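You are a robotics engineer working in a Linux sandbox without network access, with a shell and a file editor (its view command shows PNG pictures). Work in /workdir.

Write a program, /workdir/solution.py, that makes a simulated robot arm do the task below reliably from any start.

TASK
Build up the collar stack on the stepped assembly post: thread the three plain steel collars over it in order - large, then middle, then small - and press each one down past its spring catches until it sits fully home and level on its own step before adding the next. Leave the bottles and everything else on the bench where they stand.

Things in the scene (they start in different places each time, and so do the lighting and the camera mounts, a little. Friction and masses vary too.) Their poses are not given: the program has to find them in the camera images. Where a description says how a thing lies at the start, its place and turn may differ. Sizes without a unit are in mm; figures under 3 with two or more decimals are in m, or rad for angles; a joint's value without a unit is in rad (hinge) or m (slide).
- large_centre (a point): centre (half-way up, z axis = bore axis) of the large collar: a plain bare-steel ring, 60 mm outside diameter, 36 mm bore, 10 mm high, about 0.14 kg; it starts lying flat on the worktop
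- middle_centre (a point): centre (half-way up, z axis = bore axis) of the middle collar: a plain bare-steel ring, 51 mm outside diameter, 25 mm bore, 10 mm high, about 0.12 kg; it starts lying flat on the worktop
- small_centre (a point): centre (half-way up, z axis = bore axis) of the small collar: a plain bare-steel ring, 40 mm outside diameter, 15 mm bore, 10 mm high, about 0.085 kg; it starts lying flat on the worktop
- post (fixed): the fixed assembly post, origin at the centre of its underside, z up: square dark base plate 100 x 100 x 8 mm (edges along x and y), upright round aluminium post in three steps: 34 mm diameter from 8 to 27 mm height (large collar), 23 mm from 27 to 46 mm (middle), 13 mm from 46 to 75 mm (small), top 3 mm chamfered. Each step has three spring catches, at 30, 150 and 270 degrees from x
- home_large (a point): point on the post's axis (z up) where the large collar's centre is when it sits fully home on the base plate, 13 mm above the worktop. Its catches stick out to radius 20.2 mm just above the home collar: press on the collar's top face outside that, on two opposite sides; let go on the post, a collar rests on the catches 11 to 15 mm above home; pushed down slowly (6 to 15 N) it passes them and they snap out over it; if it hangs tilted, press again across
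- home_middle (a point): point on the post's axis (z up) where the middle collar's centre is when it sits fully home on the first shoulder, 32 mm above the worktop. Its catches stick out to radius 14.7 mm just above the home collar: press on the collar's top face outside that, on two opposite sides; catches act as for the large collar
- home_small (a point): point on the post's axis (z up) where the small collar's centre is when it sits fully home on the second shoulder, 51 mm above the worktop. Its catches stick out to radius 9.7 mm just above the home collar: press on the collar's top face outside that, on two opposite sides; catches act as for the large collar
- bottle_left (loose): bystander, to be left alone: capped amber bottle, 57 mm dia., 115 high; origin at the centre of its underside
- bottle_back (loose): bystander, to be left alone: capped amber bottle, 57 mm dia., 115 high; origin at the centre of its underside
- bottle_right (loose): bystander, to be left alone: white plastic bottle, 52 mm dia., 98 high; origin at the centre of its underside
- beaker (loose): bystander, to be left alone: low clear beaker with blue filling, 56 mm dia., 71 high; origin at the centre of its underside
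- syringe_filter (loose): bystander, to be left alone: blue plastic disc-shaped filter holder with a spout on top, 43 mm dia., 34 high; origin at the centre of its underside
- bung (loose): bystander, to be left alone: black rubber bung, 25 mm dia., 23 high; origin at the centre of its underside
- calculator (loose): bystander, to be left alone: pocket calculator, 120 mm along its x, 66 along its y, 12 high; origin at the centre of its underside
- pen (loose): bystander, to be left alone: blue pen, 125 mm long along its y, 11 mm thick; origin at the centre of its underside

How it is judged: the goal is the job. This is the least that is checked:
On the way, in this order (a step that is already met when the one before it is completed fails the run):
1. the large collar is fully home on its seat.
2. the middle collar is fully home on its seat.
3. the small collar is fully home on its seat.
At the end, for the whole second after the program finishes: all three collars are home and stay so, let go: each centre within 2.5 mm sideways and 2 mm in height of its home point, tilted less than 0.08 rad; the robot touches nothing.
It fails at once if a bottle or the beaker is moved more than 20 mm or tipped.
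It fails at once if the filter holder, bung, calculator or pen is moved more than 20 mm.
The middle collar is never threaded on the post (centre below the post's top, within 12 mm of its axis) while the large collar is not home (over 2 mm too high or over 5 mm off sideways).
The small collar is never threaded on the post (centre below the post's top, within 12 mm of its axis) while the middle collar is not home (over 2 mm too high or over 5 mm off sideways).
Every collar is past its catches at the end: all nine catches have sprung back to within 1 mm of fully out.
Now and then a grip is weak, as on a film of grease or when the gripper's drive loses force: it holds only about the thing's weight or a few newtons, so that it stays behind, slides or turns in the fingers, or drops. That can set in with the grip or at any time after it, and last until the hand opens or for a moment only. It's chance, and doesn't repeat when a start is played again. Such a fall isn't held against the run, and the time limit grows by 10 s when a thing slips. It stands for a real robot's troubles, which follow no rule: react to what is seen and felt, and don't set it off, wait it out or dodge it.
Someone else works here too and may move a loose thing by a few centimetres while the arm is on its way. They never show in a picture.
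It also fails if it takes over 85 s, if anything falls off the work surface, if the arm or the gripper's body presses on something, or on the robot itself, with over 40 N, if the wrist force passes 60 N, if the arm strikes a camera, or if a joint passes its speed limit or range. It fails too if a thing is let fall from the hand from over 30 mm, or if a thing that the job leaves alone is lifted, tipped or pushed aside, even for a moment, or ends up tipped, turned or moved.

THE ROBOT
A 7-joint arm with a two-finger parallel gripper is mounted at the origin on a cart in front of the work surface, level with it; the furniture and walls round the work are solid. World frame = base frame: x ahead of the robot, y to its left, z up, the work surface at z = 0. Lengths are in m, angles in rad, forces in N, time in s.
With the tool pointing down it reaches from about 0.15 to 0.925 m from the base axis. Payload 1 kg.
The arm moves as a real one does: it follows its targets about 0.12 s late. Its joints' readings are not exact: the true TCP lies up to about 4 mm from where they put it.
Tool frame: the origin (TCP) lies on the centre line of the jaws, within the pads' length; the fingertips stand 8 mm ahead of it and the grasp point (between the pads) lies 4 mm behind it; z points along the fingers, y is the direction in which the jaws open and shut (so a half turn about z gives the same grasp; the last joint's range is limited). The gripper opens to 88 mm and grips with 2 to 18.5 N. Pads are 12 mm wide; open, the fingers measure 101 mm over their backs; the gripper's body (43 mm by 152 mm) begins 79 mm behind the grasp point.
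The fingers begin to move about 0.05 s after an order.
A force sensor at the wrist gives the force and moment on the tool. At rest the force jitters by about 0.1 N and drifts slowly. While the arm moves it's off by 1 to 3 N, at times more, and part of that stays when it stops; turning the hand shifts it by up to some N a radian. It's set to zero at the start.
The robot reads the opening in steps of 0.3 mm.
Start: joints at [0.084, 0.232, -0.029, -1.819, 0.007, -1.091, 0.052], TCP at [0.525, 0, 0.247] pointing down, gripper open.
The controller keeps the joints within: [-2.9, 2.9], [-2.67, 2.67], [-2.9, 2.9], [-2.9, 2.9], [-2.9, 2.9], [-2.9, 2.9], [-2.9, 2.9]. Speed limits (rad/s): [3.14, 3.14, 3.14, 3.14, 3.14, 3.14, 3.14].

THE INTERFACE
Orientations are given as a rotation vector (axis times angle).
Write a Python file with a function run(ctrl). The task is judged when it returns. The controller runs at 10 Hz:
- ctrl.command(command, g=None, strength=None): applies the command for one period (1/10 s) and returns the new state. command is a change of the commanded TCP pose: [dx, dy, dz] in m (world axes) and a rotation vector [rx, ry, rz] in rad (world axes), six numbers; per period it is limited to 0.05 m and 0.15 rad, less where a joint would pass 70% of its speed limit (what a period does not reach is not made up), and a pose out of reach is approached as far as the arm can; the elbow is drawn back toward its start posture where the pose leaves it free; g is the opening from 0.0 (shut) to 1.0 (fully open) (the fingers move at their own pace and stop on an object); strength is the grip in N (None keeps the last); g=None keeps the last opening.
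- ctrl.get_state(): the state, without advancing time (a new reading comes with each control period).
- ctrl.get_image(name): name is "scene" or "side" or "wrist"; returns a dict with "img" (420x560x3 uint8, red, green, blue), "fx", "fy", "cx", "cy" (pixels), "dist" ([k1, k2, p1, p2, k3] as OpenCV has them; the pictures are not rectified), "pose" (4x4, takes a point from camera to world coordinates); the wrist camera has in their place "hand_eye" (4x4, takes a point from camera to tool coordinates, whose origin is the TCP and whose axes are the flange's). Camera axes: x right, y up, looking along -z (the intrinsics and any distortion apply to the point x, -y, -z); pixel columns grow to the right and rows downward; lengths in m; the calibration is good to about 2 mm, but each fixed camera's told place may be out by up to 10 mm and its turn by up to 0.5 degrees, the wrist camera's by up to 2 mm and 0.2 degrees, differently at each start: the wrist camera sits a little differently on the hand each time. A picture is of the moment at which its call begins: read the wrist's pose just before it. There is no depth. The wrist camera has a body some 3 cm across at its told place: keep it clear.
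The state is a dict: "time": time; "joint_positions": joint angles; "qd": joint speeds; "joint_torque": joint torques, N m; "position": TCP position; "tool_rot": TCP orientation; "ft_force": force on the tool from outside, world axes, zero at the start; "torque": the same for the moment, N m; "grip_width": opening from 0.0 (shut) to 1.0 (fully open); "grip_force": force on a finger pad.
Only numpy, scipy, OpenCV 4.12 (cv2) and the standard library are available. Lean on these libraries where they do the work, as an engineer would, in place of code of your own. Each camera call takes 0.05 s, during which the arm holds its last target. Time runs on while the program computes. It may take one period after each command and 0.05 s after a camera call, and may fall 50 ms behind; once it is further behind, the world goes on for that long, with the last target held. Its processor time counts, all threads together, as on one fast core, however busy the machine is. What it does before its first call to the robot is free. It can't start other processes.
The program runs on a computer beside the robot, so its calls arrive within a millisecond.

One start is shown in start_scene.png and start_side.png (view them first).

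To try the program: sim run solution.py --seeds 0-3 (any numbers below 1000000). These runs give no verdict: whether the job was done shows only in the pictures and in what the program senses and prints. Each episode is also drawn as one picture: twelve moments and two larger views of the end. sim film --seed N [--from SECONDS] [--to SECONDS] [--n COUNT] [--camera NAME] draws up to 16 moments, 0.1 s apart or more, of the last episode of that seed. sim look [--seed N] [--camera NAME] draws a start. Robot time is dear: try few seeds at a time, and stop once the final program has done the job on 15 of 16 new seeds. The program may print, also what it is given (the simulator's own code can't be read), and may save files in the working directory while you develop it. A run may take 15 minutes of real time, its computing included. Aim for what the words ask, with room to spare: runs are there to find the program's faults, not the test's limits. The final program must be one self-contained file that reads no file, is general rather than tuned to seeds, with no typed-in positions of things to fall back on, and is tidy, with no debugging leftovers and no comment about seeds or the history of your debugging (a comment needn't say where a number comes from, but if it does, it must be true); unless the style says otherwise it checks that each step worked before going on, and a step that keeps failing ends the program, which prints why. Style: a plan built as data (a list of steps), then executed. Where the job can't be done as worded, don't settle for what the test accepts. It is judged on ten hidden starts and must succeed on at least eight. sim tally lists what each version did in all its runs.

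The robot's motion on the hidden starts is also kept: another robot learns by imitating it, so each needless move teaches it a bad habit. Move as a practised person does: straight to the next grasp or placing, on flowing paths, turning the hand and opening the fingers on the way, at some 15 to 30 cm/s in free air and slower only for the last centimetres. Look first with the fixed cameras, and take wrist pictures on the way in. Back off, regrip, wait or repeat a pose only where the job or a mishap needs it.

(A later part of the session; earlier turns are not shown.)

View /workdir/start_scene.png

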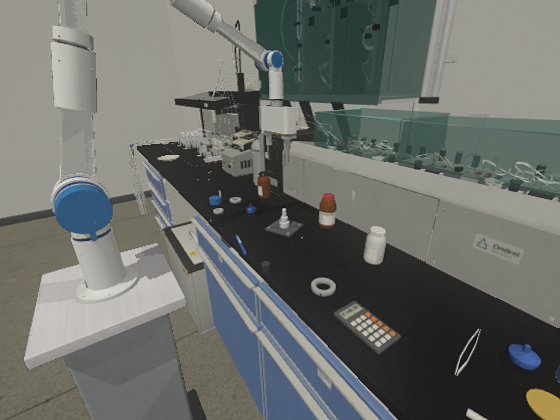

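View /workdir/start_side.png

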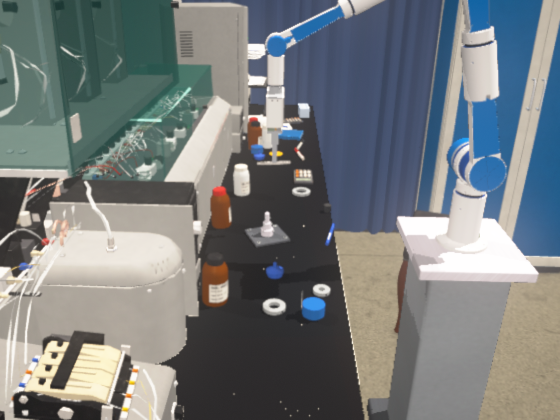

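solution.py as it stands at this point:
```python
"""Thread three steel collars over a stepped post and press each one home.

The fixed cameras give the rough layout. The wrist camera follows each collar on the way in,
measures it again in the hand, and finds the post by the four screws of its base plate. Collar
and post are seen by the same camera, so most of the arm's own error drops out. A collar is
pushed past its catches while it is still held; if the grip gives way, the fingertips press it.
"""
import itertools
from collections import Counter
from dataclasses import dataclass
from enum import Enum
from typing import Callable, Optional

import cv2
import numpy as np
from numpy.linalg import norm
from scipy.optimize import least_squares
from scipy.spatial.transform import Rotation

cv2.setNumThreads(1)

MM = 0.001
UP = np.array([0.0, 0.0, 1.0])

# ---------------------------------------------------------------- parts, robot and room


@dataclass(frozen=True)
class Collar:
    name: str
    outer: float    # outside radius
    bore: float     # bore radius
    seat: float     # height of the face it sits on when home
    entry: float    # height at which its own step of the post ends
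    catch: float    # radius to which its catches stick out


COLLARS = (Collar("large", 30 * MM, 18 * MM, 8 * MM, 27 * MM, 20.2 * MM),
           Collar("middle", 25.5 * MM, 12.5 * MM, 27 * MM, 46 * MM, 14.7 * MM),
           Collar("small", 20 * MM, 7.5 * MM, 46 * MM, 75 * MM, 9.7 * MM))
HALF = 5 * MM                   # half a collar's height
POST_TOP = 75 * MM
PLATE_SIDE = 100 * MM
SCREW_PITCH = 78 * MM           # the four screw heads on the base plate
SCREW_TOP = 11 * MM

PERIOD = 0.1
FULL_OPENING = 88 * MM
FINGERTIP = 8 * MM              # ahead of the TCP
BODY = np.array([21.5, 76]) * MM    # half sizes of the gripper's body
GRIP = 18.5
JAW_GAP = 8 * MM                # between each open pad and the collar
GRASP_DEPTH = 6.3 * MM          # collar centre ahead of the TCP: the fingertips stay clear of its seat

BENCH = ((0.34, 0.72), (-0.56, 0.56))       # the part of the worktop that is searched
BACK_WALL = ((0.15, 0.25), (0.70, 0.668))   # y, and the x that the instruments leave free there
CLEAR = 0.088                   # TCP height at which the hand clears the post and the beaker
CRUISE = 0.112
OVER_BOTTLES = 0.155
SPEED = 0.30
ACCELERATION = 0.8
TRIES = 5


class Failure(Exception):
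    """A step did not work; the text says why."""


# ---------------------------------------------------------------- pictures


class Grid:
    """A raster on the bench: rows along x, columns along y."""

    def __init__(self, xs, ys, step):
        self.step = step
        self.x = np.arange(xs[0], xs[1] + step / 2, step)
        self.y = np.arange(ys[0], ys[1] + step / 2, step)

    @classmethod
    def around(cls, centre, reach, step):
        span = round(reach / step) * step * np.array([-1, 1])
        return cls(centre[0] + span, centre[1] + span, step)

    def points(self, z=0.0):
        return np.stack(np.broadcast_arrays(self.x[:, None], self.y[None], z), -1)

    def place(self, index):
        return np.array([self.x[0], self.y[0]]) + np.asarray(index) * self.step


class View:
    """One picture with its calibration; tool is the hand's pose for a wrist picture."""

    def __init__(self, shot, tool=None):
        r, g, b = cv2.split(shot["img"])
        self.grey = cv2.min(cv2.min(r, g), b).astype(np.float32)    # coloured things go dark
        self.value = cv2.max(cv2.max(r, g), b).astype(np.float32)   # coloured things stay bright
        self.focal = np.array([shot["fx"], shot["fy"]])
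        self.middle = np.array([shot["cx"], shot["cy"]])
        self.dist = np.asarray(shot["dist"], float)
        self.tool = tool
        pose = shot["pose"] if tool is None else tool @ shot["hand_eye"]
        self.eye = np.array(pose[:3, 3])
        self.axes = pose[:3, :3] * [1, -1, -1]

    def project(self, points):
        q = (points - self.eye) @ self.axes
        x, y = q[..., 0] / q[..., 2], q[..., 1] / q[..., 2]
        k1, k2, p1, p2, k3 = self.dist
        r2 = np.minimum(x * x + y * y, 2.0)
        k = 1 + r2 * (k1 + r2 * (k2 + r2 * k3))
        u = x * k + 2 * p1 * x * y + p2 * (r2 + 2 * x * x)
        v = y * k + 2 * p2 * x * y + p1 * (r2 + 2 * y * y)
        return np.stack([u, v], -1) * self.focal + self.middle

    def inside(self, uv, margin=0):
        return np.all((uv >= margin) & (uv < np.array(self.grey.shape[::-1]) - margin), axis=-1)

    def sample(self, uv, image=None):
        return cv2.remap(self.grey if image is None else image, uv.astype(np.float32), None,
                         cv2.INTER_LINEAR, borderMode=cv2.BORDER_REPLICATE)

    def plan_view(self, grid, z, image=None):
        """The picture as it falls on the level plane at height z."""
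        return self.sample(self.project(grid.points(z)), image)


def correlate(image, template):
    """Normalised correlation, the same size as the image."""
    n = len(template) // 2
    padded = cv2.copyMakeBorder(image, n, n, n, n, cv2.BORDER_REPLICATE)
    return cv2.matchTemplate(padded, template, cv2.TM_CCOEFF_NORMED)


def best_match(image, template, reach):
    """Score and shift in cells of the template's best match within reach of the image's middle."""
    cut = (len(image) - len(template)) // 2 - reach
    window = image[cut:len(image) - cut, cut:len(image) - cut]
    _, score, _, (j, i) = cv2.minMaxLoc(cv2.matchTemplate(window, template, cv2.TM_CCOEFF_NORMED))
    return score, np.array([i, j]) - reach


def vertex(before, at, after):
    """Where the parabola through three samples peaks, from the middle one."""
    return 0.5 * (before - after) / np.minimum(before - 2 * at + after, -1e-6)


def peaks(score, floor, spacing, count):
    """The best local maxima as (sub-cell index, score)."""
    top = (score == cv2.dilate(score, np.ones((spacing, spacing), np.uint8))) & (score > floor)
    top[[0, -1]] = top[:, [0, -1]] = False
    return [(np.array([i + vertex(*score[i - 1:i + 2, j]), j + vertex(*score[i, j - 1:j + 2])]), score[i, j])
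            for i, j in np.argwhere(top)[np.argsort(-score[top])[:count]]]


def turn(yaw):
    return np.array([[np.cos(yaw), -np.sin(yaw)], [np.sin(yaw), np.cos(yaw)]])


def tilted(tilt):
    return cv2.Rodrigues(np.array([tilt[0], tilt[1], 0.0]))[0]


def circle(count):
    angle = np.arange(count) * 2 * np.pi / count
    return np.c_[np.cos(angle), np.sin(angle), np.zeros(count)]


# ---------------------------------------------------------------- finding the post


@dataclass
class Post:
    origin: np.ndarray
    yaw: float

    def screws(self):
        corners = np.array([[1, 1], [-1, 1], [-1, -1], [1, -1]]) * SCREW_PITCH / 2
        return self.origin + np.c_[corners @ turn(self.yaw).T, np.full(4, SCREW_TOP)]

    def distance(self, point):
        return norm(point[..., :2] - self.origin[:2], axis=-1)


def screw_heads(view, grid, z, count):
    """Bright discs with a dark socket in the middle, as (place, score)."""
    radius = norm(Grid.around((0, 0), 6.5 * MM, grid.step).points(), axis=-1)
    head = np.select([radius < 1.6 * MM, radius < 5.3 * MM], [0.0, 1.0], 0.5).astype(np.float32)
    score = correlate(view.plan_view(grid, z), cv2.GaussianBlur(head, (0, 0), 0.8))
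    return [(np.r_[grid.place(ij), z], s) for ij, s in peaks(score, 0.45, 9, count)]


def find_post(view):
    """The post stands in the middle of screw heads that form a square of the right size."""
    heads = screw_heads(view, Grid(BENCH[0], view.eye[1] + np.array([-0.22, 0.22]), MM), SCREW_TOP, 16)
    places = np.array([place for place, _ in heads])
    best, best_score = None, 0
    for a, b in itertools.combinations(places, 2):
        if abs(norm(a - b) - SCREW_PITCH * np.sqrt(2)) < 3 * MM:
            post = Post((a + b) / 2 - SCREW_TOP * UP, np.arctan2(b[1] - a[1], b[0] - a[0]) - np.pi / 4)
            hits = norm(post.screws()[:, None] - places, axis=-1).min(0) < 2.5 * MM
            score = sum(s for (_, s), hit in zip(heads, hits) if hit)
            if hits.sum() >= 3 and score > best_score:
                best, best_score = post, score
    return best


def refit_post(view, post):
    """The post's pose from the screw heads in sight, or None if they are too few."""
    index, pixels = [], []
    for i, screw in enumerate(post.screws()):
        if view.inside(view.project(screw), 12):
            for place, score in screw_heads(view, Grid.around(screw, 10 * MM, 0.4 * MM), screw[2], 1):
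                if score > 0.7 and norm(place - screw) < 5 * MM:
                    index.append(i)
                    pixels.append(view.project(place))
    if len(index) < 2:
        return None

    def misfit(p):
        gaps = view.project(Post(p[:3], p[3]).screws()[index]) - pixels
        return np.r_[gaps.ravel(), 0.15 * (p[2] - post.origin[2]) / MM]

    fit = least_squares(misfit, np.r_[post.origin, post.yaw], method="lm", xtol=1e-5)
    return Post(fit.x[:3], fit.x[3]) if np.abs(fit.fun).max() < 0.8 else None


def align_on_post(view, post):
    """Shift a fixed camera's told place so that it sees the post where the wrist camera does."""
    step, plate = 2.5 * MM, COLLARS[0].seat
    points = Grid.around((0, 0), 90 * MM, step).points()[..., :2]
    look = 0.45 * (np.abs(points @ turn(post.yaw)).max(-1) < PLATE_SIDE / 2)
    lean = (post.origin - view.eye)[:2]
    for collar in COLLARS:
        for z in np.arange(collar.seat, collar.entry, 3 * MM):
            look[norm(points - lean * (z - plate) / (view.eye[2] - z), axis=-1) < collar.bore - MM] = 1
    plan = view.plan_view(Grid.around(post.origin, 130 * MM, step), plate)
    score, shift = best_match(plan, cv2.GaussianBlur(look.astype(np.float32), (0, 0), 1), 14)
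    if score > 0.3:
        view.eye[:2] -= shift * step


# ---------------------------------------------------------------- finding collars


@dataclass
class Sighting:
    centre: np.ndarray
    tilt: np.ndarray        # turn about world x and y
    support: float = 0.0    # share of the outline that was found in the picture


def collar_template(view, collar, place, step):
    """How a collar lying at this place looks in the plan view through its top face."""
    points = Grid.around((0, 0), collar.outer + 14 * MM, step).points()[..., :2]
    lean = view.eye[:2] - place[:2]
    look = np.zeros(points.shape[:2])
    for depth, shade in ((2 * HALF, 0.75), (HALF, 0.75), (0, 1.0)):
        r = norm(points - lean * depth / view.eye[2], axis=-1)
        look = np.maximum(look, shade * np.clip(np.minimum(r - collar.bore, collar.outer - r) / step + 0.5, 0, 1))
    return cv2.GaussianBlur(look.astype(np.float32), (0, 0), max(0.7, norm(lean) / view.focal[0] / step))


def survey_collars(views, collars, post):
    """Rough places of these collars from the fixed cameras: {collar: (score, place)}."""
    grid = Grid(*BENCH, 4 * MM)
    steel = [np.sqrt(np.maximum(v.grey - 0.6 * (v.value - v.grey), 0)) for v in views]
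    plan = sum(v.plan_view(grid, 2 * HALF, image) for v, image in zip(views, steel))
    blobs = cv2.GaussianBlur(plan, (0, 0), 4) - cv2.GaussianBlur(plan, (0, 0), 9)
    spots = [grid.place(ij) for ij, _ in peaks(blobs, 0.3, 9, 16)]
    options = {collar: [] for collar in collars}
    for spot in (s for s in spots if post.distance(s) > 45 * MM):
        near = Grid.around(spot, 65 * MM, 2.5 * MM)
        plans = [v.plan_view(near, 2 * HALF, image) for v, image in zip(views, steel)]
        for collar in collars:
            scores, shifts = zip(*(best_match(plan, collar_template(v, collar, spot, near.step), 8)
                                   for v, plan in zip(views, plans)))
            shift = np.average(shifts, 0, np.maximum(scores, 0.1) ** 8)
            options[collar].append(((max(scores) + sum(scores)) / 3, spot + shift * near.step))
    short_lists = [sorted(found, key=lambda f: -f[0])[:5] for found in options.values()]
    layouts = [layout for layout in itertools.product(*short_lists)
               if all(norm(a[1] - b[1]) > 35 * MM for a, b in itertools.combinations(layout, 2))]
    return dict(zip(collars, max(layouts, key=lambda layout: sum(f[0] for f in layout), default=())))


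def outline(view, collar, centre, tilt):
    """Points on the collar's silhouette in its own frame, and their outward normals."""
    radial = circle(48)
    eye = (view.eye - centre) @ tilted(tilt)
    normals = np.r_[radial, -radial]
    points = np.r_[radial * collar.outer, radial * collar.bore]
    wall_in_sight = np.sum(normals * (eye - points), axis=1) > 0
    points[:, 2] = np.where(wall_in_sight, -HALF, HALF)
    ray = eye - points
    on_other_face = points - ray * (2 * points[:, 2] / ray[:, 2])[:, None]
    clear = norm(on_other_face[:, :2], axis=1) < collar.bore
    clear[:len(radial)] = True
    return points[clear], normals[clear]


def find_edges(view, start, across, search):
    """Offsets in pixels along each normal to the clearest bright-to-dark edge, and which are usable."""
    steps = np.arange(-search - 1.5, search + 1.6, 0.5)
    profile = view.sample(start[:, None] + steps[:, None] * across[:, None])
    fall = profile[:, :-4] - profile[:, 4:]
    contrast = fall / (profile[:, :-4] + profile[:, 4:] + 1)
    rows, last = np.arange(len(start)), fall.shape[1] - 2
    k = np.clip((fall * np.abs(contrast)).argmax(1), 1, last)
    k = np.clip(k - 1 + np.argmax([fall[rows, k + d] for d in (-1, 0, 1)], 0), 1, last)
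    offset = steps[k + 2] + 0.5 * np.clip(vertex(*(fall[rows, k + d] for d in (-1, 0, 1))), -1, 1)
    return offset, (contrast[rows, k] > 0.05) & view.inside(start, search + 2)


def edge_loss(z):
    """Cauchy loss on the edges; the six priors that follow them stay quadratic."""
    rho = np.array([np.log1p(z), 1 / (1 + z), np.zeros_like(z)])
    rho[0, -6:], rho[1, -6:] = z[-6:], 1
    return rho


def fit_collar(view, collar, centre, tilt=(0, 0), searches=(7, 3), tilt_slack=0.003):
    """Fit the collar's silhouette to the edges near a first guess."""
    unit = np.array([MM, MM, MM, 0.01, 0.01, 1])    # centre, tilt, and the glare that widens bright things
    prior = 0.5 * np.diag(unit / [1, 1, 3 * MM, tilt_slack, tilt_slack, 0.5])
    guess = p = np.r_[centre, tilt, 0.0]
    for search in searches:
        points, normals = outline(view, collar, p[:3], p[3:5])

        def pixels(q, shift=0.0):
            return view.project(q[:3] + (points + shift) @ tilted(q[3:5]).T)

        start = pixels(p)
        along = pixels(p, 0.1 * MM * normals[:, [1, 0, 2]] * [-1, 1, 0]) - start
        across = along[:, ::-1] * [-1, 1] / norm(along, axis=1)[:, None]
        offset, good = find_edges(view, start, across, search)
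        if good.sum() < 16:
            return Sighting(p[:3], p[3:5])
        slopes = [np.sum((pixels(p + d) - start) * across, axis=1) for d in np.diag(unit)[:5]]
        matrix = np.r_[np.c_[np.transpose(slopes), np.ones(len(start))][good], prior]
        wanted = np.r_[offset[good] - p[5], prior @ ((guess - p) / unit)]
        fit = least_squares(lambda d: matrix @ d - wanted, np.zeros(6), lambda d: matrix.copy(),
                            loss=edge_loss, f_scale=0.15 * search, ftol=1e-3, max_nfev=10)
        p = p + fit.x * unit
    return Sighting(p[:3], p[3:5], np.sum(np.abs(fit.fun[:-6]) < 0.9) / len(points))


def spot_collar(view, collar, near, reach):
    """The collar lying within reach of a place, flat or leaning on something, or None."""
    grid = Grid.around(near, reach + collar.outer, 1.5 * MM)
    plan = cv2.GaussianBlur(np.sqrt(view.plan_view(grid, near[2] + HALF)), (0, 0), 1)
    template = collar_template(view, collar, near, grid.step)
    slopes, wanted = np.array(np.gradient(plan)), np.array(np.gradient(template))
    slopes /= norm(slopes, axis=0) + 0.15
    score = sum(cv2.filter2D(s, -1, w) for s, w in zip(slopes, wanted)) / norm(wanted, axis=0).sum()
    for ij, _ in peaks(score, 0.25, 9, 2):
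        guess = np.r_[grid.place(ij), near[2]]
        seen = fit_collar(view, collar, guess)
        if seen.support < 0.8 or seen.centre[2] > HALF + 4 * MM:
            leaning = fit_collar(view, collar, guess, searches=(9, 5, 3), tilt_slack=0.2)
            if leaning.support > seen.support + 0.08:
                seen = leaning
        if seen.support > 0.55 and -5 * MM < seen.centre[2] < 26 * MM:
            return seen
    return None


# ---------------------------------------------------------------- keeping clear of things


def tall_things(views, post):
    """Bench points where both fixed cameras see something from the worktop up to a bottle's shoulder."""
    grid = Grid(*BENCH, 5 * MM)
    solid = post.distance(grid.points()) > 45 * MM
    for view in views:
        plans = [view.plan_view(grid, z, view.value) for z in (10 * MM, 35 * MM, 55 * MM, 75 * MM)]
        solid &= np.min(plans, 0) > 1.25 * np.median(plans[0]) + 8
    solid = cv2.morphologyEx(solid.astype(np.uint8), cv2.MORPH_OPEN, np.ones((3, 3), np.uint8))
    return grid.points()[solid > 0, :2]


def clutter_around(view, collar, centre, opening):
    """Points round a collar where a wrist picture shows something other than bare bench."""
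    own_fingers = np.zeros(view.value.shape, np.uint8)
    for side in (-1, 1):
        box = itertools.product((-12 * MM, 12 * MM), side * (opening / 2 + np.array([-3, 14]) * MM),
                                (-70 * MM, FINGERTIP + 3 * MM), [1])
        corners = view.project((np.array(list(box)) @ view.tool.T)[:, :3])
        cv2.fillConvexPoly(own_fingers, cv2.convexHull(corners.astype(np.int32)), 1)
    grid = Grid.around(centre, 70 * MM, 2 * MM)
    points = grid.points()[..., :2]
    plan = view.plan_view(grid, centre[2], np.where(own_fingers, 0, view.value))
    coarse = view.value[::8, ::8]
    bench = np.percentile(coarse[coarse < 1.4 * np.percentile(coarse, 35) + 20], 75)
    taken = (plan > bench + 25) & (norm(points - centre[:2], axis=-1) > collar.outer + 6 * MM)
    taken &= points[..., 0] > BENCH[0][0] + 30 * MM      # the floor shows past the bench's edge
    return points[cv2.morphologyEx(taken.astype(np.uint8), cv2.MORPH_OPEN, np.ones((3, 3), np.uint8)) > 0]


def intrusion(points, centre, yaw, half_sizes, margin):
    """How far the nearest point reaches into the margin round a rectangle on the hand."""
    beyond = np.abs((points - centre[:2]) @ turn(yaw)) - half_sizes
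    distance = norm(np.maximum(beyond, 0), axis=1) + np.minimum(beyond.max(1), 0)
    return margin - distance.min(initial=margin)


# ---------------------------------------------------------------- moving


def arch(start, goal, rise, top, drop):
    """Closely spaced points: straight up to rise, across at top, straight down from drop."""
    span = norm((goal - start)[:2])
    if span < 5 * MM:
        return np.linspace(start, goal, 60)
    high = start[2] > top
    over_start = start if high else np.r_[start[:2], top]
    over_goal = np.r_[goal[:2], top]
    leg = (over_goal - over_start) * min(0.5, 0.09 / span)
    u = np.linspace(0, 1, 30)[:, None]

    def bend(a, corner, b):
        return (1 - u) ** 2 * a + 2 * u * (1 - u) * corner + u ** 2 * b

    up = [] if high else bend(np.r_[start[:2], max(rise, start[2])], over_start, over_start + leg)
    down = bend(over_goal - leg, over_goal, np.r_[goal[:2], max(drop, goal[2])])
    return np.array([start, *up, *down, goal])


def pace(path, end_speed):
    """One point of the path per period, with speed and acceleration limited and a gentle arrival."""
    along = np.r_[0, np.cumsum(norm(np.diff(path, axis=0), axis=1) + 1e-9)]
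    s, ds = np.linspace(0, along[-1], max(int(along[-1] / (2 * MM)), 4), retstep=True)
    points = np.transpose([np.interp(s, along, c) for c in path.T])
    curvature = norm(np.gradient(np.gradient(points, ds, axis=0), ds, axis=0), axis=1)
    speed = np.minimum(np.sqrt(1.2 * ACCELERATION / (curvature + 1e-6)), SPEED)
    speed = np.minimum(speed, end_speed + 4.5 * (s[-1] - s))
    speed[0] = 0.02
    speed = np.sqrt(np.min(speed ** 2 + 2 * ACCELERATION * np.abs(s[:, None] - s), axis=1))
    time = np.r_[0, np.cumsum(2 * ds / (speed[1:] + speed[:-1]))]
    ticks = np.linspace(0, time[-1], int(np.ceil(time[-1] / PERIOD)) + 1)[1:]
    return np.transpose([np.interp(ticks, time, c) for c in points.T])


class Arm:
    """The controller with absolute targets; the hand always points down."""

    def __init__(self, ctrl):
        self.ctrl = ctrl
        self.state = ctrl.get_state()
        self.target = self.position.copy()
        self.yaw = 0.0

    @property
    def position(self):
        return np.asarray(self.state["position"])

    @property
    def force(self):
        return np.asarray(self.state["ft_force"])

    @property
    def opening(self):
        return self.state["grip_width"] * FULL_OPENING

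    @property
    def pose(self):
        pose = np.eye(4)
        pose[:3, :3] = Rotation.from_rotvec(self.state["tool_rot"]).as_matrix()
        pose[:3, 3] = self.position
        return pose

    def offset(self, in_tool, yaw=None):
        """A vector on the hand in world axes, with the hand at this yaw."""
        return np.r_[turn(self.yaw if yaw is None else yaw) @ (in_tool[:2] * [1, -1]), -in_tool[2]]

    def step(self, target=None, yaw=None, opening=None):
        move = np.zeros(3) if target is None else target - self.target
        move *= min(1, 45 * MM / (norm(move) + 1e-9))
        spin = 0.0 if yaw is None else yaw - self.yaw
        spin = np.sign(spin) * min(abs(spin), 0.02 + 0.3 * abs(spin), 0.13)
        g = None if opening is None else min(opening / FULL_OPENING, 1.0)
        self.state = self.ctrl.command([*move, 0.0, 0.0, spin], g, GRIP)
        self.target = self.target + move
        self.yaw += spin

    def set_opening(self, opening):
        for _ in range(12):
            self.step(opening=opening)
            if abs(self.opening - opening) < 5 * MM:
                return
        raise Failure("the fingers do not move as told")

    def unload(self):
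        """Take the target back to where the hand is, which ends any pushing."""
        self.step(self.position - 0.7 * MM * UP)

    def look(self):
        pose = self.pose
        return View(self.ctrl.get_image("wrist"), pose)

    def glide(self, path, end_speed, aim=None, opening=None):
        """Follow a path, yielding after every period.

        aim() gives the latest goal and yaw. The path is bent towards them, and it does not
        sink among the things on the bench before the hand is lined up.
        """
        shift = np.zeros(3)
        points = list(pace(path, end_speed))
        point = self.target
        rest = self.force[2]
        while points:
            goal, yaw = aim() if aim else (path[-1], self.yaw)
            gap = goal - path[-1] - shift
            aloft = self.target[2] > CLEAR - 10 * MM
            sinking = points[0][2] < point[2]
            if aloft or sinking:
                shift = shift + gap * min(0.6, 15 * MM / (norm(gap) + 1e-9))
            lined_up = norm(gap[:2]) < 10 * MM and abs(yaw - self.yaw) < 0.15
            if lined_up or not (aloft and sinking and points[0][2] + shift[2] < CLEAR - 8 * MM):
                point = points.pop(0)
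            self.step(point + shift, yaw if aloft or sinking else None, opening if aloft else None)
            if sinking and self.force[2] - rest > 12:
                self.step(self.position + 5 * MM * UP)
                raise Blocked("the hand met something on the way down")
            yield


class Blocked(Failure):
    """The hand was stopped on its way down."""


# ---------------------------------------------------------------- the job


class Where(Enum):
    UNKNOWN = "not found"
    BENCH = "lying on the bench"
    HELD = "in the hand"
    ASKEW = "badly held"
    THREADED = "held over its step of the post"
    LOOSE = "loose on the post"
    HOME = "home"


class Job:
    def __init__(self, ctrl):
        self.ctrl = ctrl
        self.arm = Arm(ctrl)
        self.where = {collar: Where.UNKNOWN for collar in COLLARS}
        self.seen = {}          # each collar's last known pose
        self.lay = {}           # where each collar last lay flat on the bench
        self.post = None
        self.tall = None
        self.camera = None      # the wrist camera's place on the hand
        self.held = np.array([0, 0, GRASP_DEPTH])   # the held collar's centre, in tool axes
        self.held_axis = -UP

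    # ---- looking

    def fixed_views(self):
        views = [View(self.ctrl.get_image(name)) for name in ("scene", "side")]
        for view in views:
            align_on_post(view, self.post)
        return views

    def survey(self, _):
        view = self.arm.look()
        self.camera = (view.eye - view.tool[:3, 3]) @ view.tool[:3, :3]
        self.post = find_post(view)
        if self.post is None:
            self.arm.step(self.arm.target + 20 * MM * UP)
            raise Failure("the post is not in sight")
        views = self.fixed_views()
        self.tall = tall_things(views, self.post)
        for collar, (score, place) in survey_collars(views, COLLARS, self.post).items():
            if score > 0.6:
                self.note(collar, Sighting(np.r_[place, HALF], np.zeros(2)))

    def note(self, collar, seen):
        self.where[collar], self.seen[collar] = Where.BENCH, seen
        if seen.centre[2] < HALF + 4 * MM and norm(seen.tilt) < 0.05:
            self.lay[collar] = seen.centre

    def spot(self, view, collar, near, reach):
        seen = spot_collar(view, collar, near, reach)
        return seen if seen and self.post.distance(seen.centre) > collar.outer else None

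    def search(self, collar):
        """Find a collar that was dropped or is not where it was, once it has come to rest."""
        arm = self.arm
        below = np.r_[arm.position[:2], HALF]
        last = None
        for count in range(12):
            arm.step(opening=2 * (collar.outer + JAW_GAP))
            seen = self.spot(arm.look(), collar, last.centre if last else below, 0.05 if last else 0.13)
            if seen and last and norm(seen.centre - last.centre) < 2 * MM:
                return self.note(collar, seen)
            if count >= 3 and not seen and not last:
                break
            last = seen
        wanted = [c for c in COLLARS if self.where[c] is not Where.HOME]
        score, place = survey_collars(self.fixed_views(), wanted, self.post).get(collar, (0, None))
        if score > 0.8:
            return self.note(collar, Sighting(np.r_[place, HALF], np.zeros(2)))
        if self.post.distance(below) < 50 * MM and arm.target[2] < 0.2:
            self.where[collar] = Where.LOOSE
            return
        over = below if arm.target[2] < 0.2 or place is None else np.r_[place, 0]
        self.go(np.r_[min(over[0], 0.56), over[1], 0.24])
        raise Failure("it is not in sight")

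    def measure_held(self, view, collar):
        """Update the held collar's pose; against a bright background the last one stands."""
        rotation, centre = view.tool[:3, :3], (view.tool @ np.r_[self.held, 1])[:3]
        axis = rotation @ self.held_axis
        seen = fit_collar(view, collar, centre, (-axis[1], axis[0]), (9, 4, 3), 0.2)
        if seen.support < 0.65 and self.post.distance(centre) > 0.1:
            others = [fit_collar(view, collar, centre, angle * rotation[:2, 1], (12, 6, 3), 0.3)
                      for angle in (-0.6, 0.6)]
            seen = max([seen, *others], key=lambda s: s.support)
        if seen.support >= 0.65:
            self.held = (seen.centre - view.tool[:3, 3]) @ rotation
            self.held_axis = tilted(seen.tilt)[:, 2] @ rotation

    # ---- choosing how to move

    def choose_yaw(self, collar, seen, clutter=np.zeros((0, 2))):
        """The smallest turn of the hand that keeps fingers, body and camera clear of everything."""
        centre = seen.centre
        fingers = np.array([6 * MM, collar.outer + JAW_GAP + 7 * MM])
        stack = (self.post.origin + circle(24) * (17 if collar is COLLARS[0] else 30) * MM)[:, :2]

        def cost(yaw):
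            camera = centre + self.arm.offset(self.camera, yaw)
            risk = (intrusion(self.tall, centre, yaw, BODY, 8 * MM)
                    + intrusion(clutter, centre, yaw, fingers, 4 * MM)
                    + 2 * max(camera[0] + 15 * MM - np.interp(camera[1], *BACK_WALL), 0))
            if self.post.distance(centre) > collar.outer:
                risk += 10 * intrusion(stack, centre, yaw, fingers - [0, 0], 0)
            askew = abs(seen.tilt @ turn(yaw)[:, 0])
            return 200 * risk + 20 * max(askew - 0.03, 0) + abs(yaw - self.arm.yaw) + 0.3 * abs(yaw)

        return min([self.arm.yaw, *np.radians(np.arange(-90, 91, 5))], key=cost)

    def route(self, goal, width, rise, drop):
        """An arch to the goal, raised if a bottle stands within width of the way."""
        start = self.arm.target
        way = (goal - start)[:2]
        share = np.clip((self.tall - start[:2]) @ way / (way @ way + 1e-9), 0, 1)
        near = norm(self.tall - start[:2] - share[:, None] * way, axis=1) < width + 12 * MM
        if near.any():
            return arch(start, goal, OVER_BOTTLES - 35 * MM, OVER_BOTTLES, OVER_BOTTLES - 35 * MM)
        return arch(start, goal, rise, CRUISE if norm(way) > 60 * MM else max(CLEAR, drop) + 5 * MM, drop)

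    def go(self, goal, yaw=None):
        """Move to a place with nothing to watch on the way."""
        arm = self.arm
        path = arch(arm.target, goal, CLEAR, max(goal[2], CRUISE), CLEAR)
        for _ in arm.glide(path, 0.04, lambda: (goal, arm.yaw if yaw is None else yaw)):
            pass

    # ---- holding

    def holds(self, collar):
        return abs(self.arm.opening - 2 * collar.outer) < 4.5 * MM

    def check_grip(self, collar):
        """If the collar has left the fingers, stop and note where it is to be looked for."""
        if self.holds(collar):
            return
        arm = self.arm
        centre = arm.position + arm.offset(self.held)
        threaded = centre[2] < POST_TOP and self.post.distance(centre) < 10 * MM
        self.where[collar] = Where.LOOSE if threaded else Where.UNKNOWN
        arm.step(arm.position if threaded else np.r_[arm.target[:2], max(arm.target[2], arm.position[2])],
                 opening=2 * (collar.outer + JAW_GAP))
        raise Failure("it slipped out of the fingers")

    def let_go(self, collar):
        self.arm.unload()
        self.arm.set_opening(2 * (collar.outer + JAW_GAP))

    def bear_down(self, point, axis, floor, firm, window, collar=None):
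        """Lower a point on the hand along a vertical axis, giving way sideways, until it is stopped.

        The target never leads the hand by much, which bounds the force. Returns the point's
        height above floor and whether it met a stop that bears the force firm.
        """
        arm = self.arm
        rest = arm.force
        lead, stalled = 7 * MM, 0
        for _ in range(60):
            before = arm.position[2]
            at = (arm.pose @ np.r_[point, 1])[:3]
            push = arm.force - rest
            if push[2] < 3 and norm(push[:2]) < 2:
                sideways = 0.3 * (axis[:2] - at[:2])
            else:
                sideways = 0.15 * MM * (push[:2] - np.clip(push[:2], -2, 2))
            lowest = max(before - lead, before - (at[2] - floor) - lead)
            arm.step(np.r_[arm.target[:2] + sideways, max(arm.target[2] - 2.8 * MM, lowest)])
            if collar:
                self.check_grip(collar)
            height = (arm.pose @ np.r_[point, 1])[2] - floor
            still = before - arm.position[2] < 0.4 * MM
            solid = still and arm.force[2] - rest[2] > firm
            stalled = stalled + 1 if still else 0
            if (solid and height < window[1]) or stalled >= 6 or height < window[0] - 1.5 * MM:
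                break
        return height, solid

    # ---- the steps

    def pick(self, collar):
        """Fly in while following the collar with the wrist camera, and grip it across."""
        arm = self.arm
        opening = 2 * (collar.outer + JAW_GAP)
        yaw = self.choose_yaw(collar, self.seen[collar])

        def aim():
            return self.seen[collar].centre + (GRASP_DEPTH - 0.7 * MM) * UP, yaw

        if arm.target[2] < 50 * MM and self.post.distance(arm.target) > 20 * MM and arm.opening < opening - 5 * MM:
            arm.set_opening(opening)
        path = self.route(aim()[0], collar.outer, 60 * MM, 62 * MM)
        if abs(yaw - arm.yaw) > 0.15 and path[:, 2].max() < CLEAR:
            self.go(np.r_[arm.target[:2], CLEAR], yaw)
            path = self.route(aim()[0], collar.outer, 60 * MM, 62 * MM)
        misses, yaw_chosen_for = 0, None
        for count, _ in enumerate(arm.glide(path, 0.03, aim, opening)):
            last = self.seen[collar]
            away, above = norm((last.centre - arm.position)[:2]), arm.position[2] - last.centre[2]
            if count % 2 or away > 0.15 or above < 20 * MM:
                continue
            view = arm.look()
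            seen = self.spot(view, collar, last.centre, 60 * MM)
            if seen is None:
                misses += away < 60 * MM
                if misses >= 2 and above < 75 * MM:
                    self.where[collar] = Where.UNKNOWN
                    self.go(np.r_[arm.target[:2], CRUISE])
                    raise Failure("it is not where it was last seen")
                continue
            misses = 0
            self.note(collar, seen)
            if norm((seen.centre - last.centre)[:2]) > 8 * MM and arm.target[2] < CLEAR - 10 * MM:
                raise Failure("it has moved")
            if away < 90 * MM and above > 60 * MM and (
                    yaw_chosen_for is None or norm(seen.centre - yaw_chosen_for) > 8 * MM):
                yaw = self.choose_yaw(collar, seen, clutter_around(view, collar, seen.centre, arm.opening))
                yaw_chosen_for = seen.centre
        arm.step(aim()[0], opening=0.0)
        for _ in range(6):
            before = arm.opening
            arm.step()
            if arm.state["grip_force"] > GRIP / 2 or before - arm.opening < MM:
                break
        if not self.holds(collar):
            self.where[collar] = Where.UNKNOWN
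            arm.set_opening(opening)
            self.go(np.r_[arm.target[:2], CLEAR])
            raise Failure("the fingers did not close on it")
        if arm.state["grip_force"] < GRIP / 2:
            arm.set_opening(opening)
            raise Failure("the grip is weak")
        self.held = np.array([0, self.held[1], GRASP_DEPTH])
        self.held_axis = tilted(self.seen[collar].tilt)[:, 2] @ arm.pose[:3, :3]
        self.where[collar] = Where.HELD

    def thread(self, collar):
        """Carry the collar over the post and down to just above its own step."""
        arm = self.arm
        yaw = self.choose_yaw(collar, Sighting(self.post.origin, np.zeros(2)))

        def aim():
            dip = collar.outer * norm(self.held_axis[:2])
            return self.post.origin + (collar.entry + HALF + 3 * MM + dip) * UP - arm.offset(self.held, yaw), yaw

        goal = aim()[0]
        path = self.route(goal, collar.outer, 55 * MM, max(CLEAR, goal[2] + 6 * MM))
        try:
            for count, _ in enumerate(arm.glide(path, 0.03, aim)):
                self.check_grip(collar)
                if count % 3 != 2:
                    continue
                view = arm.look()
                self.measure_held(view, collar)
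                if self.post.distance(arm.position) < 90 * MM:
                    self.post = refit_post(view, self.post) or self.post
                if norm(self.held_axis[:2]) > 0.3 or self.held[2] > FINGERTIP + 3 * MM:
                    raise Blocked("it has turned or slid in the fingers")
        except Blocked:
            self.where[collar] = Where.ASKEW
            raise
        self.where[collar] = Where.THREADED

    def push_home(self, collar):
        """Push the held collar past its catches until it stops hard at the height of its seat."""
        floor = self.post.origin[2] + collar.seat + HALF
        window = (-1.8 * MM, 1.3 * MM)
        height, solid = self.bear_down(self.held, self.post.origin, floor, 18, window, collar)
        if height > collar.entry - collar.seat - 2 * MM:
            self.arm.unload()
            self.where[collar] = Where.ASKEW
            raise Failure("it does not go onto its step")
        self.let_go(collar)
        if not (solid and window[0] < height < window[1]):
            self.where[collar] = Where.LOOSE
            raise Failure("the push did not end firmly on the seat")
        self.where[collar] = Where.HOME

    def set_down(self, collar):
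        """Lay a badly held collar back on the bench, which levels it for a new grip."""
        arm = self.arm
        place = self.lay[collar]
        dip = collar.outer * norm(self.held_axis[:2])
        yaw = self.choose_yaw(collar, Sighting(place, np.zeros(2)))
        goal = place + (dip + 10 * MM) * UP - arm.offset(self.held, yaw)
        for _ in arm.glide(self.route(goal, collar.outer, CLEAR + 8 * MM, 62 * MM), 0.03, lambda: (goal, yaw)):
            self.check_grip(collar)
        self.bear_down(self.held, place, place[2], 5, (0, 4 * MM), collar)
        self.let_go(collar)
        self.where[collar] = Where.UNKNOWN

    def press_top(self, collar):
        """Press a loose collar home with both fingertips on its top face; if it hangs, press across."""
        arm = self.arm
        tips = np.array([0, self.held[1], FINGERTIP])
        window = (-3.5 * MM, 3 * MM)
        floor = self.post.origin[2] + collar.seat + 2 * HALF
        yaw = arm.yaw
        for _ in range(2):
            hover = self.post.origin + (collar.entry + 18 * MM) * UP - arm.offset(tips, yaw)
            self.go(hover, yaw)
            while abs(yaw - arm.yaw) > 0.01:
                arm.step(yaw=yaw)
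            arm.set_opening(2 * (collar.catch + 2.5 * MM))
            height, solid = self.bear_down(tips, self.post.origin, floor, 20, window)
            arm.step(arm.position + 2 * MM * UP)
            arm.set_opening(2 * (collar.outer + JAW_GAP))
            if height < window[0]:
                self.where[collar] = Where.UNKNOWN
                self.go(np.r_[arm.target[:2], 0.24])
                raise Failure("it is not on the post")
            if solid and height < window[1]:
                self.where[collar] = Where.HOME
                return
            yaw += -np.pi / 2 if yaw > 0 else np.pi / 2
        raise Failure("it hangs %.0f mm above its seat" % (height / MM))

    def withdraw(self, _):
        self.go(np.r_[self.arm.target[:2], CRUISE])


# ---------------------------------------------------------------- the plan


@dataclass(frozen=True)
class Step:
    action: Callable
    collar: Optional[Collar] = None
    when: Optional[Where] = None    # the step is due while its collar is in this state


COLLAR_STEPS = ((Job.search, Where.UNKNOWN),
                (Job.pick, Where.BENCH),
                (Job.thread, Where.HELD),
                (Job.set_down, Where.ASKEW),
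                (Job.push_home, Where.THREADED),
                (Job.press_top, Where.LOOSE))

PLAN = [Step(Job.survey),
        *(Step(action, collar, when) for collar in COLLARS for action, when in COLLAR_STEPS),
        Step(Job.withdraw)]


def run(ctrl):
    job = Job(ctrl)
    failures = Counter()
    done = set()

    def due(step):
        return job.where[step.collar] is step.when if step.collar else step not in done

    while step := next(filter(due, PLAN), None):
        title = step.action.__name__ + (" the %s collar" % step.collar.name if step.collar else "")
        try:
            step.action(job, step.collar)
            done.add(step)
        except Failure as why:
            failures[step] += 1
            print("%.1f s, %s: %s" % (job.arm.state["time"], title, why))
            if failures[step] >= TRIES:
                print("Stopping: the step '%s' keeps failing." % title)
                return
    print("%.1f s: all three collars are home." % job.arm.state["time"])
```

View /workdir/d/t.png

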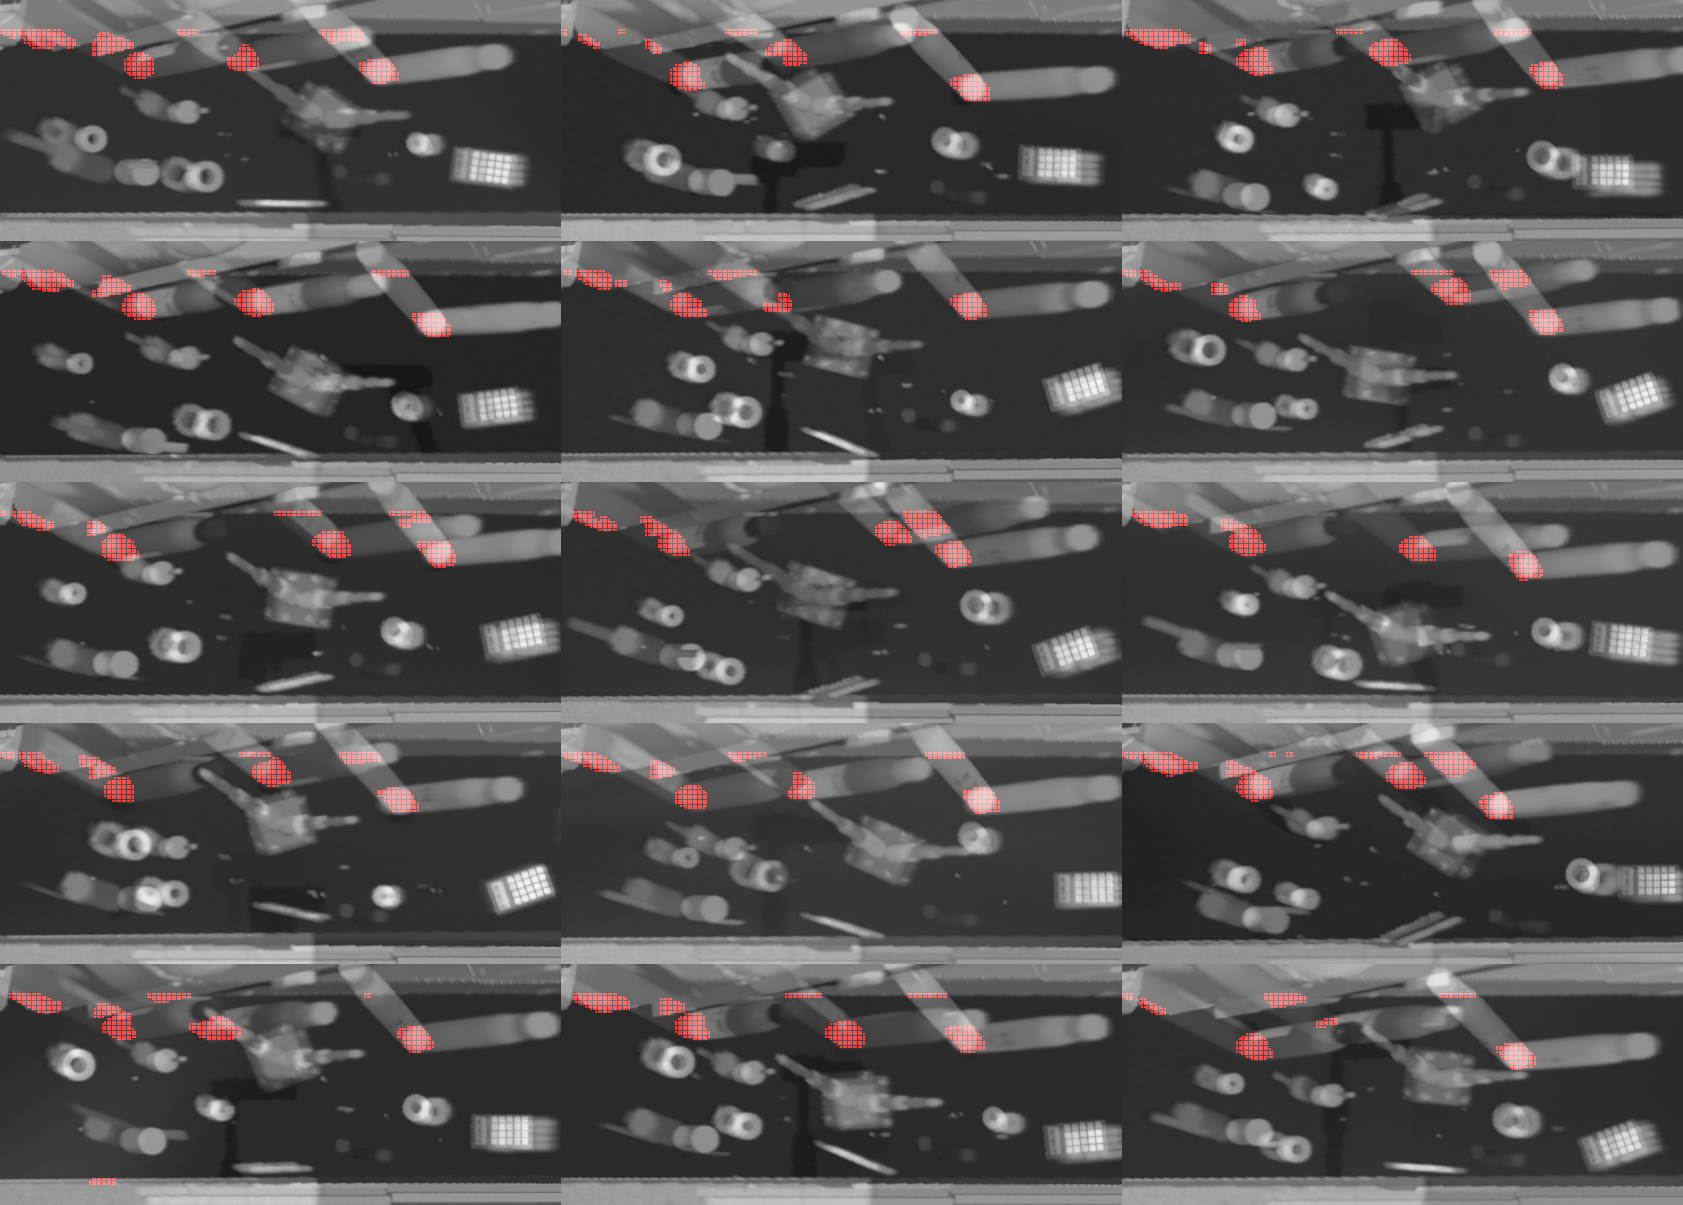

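```bash
cd /workdir; python3 - <<'E'
s=open('solution.py').read()
a=s.index('    grid = Grid(*BENCH, 5 * MM)');b=s.index('    solid = cv2.morph')
s=s[:a]+'''    grid = Grid((BENCH[0][0] + 40 * MM, BENCH[0][1]), BENCH[1], 5 * MM)
    solid = post.distance(grid.points()) > 45 * MM
    for view in views:
        vivid = 2 * view.value - view.grey      # bright or coloured
        plans = [view.plan_view(grid, z, vivid) for z in (10 * MM, 35 * MM, 55 * MM, 75 * MM)]
        solid &= np.min(plans, 0) > 1.25 * np.median(plans[0]) + 8
'''+s[b:]
open('solution.py','w').write(s)
E
cat > tail.py <<'E'

import pickle as _pk, time as _tm
np.set_printoptions(precision=1,suppress=True,linewidth=200)
_run=run
_LOG=dict(S=[],I=[],step='',ev=[])
def _fault(c,cmd,g,st): return cmd,g,st
class _C:
    def __init__(s,c):s.c=c
    def get_state(s):return s.c.get_state()
    def command(s,cmd,g=None,st=None):
        cmd,g,st=_fault(s,cmd,g,st)
        r=s.c.command(cmd,g,st);_LOG['S'].append(dict(r,cmd=np.array(cmd),g=g,step=_LOG['step']));return r
    def get_image(s,n):
        st=s.c.get_state();r=s.c.get_image(n);_LOG['I'].append((n,_LOG['step'],st,r));return r
def _wrap(f):
    def g(job,c):
        _LOG['job']=job;_LOG['step']=f.__name__+' '+(c.name if c else '');t=job.arm.state['time']
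        try:return f(job,c)
        finally:
            x=''
            if f.__name__=='pick':x='at %s yaw %.0f sup %.2f w %.1f'%(job.seen[c].centre*1e3,job.arm.yaw*57.3,job.seen[c].support,job.arm.opening*1e3)
            if f.__name__=='thread':x='held %s tilt %.2f post %s yaw %.0f err %s'%(job.held*1e3,norm(job.held_axis[:2]),job.post.origin*1e3,job.arm.yaw*57.3,((job.arm.pose@np.r_[job.held,1])[:2]-job.post.origin[:2])*1e3)
            if f.__name__ not in('survey','withdraw','push_home'):print('  %.1f-%.1f %s %s'%(t,job.arm.state['time'],_LOG['step'],x))
            _LOG['ev'].append((_LOG['step'],t,job.arm.state['time'],job.post and (job.post.origin,job.post.yaw),job.held,len(_LOG['I'])))
    g.__name__=f.__name__;return g
_bd=Job.bear_down
def _bd2(job,*a,**k):
    n=len(_LOG['S']);f0=job.arm.force;r=_bd(job,*a,**k);F=np.array([s['ft_force'] for s in _LOG['S'][n:]])-f0
    print('     %s: h %.1f solid %s Fz %s lat %.0f'%(_LOG['step'],r[0]*1e3,r[1],' '.join('%.0f'%f for f in F[:,2]),norm(F[:,:2],axis=1).max()));return r
Job.bear_down=_bd2
PLAN=[Step(_wrap(s.action),s.collar,s.when) for s in PLAN]
def run(ctrl):
    try:_run(_C(ctrl))
    finally:
        n='/workdir/d/r_%d.pkl'%(_tm.time()*1000%1e9);print(n);_LOG.pop('job',0);_pk.dump(_LOG,open(n,'wb'))
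E
cat solution.py tail.py > dev.py; sim run dev.py --seeds 0-3
```

```text
seed 0: ran (27.4 s)
  peaks (forces smoothed over 0.04 s; joint_speed as a share of its limit): {'wrist_N': 28.19, 'joint_speed': 0.2}
  printed:
      0.0-2.2 pick large at [424.9 171.2   4.4] yaw 0 sup 0.98 w 59.9
      2.2-4.6 thread large held [-0.4  1.8  7. ] tilt 0.01 post [541.7 -85.7  -0.1] yaw 0 err [0.4 0.4]
         push_home large: h -1.3 solid True Fz 0 0 0 0 4 13 9 14 22 10 5 1 20 28 lat 8
      6.3-9.6 pick middle at [499.2 400.3   4.7] yaw 0 sup 0.97 w 49.5
      9.6-12.7 thread middle held [0.5 1.9 7.7] tilt 0.03 post [541.7 -85.7  -0.2] yaw 0 err [0.3 0.6]
         push_home middle: h -3.8 solid False Fz -0 -0 -0 -0 5 4 11 10 0 1 2 9 16 lat 4
    14.3 s, push_home the middle collar: the push did not end firmly on the seat
         press_top middle: h 0.2 solid True Fz -0 -0 0 0 0 0 -0 -0 0 0 -0 16 26 lat 8
      14.3-16.8 press_top middle 
      16.8-18.9 pick small at [ 490.3 -284.5    3.8] yaw 0 sup 0.95 w 38.9
      18.9-20.8 thread small held [-1.   1.9  7.1] tilt 0.01 post [541.7 -85.5   0. ] yaw 0 err [ 0.7 -0.9]
         push_home small: h -1.9 solid True Fz -1 -0 0 2 0 0 -0 3 8 2 2 3 3 12 20 lat 8
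    22.6 s, push_home the small collar: the push did not end firmly on the seat
         press_top small: h 0.1 solid True Fz 0 0 0 0 0 0 0 0 0 0 1 0 0 0 7 21 lat 7
      22.6-25.5 press_top small 
    26.1 s: all three collars are home.
    /workdir/d/r_219110508.pkl
seed 1: ran (23.66 s, 0.06 s of it while the program computed)
  peaks (forces smoothed over 0.04 s; joint_speed as a share of its limit): {'wrist_N': 29.98, 'joint_speed': 0.19}
  printed:
      0.0-2.8 pick large at [457.5 364.9   4.1] yaw 0 sup 0.95 w 58.5
      2.8-5.5 thread large held [-0.3 -0.   6.5] tilt 0.00 post [568.   55.4  -0.2] yaw 0 err [0.5 0.2]
         push_home large: h -0.2 solid True Fz 0 0 -0 1 11 18 6 3 2 6 17 26 lat 9
      7.0-9.5 pick middle at [ 490.5 -223.1    3.8] yaw -5 sup 0.91 w 50.9
      9.5-11.8 thread middle held [-0.3 -0.1  6.4] tilt 0.01 post [568.   55.7   0. ] yaw -5 err [ 0.9 -0.6]
         push_home middle: h -1.1 solid True Fz 0 0 -0 3 5 13 8 1 2 2 13 22 lat 7
      13.3-15.4 pick small at [476.8 128.5   3. ] yaw -5 sup 0.90 w 38.6
      15.4-16.9 thread small held [-0.6  0.   6.8] tilt 0.01 post [568.   55.8  -0. ] yaw -5 err [-0.6 -0.4]
         push_home small: h -2.2 solid True Fz 1 0 0 0 0 1 0 2 9 3 1 1 2 5 17 23 lat 11
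    18.8 s, push_home the small collar: the push did not end firmly on the seat
         press_top small: h 0.1 solid True Fz -0 -0 0 0 0 0 0 -0 -0 0 0 -0 -0 0 2 18 26 lat 10
      18.8-21.8 press_top small 
    22.4 s: all three collars are home.
    /workdir/d/r_219086606.pkl
seed 2: ran (24.68 s, 0.18 s of it while the program computed)
  peaks (forces smoothed over 0.04 s; joint_speed as a share of its limit): {'wrist_N': 37.51, 'joint_speed': 0.21}; upsets: ['collar_large was moved 19 mm at 1.0 s']
  printed:
      0.0-2.4 pick large at [428.1 145.3   3.2] yaw 0 sup 0.97 w 58.9
      2.4-4.6 thread large held [0.3 1.5 5.4] tilt 0.01 post [495.7 -58.9  -1.1] yaw 0 err [ 0.4 -0.1]
         push_home large: h -0.4 solid True Fz 0 -0 0 2 14 10 8 5 3 3 23 33 lat 10
      6.1-8.4 pick middle at [ 445.5 -261.4    3.4] yaw 0 sup 0.98 w 50.2
      8.4-10.5 thread middle held [-0.6  1.6  6.6] tilt 0.01 post [495.7 -58.9  -0.8] yaw 0 err [ 0.5 -0. ]
         push_home middle: h -1.1 solid True Fz -0 0 0 1 9 10 1 -0 2 -0 21 32 lat 10
      12.0-15.2 pick small at [533.4 422.5   3. ] yaw 0 sup 0.93 w 38.6
      15.2-18.1 thread small held [-2.6  1.8  9.3] tilt 0.04 post [495.7 -58.9  -0.6] yaw 0 err [-0.7 -0.9]
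         push_home small: h -4.2 solid False Fz -0 0 -0 -0 4 1 1 1 5 9 2 2 2 -1 14 lat 7
    19.9 s, push_home the small collar: the push did not end firmly on the seat
         press_top small: h 0.7 solid True Fz 0 0 0 0 0 0 0 0 1 0 1 0 0 1 16 28 lat 8
      19.9-22.8 press_top small 
    23.4 s: all three collars are home.
    /workdir/d/r_219103224.pkl
seed 3: ran (27.65 s)
  peaks (forces smoothed over 0.04 s; joint_speed as a share of its limit): {'wrist_N': 26.06, 'joint_speed': 0.19}; upsets: ['collar_large was moved 25 mm at 0.7 s']
  printed:
      0.0-2.6 pick large at [ 445.1 -276.5    5.2] yaw 0 sup 0.96 w 57.9
      2.6-4.9 thread large held [-0.7  1.2  7.3] tilt 0.02 post [583.2 -75.9   0.5] yaw 0 err [0.8 0.2]
         push_home large: h -1.2 solid True Fz -0 0 0 -0 3 11 18 9 0 2 -0 16 24 lat 6
      6.5-9.4 pick middle at [500.  324.7   4.8] yaw 0 sup 0.98 w 50.2
      9.4-12.2 thread middle held [-1.   1.3  7.6] tilt 0.02 post [583.2 -75.8   0.3] yaw 0 err [0.4 0.8]
         push_home middle: h -1.8 solid True Fz -0 0 0 0 1 10 9 6 4 2 3 17 24 lat 9
    13.8 s, push_home the middle collar: the push did not end firmly on the seat
         press_top middle: h -0.2 solid True Fz -0 0 0 0 1 0 -0 0 -0 0 0 15 23 lat 8
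      13.8-16.4 press_top middle 
      16.4-18.8 pick small at [403.6 156.3   4.5] yaw 0 sup 0.98 w 38.6
      18.8-20.9 thread small held [-1.4  1.5  8.6] tilt 0.04 post [583.1 -75.6   0.5] yaw 0 err [-0.4  0.2]
         push_home small: h -2.8 solid True Fz -0 -0 -0 -0 2 -0 -0 1 5 11 2 0 3 -0 14 19 lat 9
    22.9 s, push_home the small collar: the push did not end firmly on the seat
         press_top small: h -0.4 solid True Fz -0 0 0 0 0 0 -0 0 0 0 0 -0 1 0 0 16 23 lat 9
      22.9-25.8 press_top small 
    26.4 s: all three collars are home.
    /workdir/d/r_219097592.pkl
seed 0 drawn, picture: /workdir/pics/film_23_0.png
seed 1 drawn, picture: /workdir/pics/film_23_1.png
seed 2 drawn, picture: /workdir/pics/film_23_2.png
seed 3 drawn, picture: /workdir/pics/film_23_3.png
4 run
```

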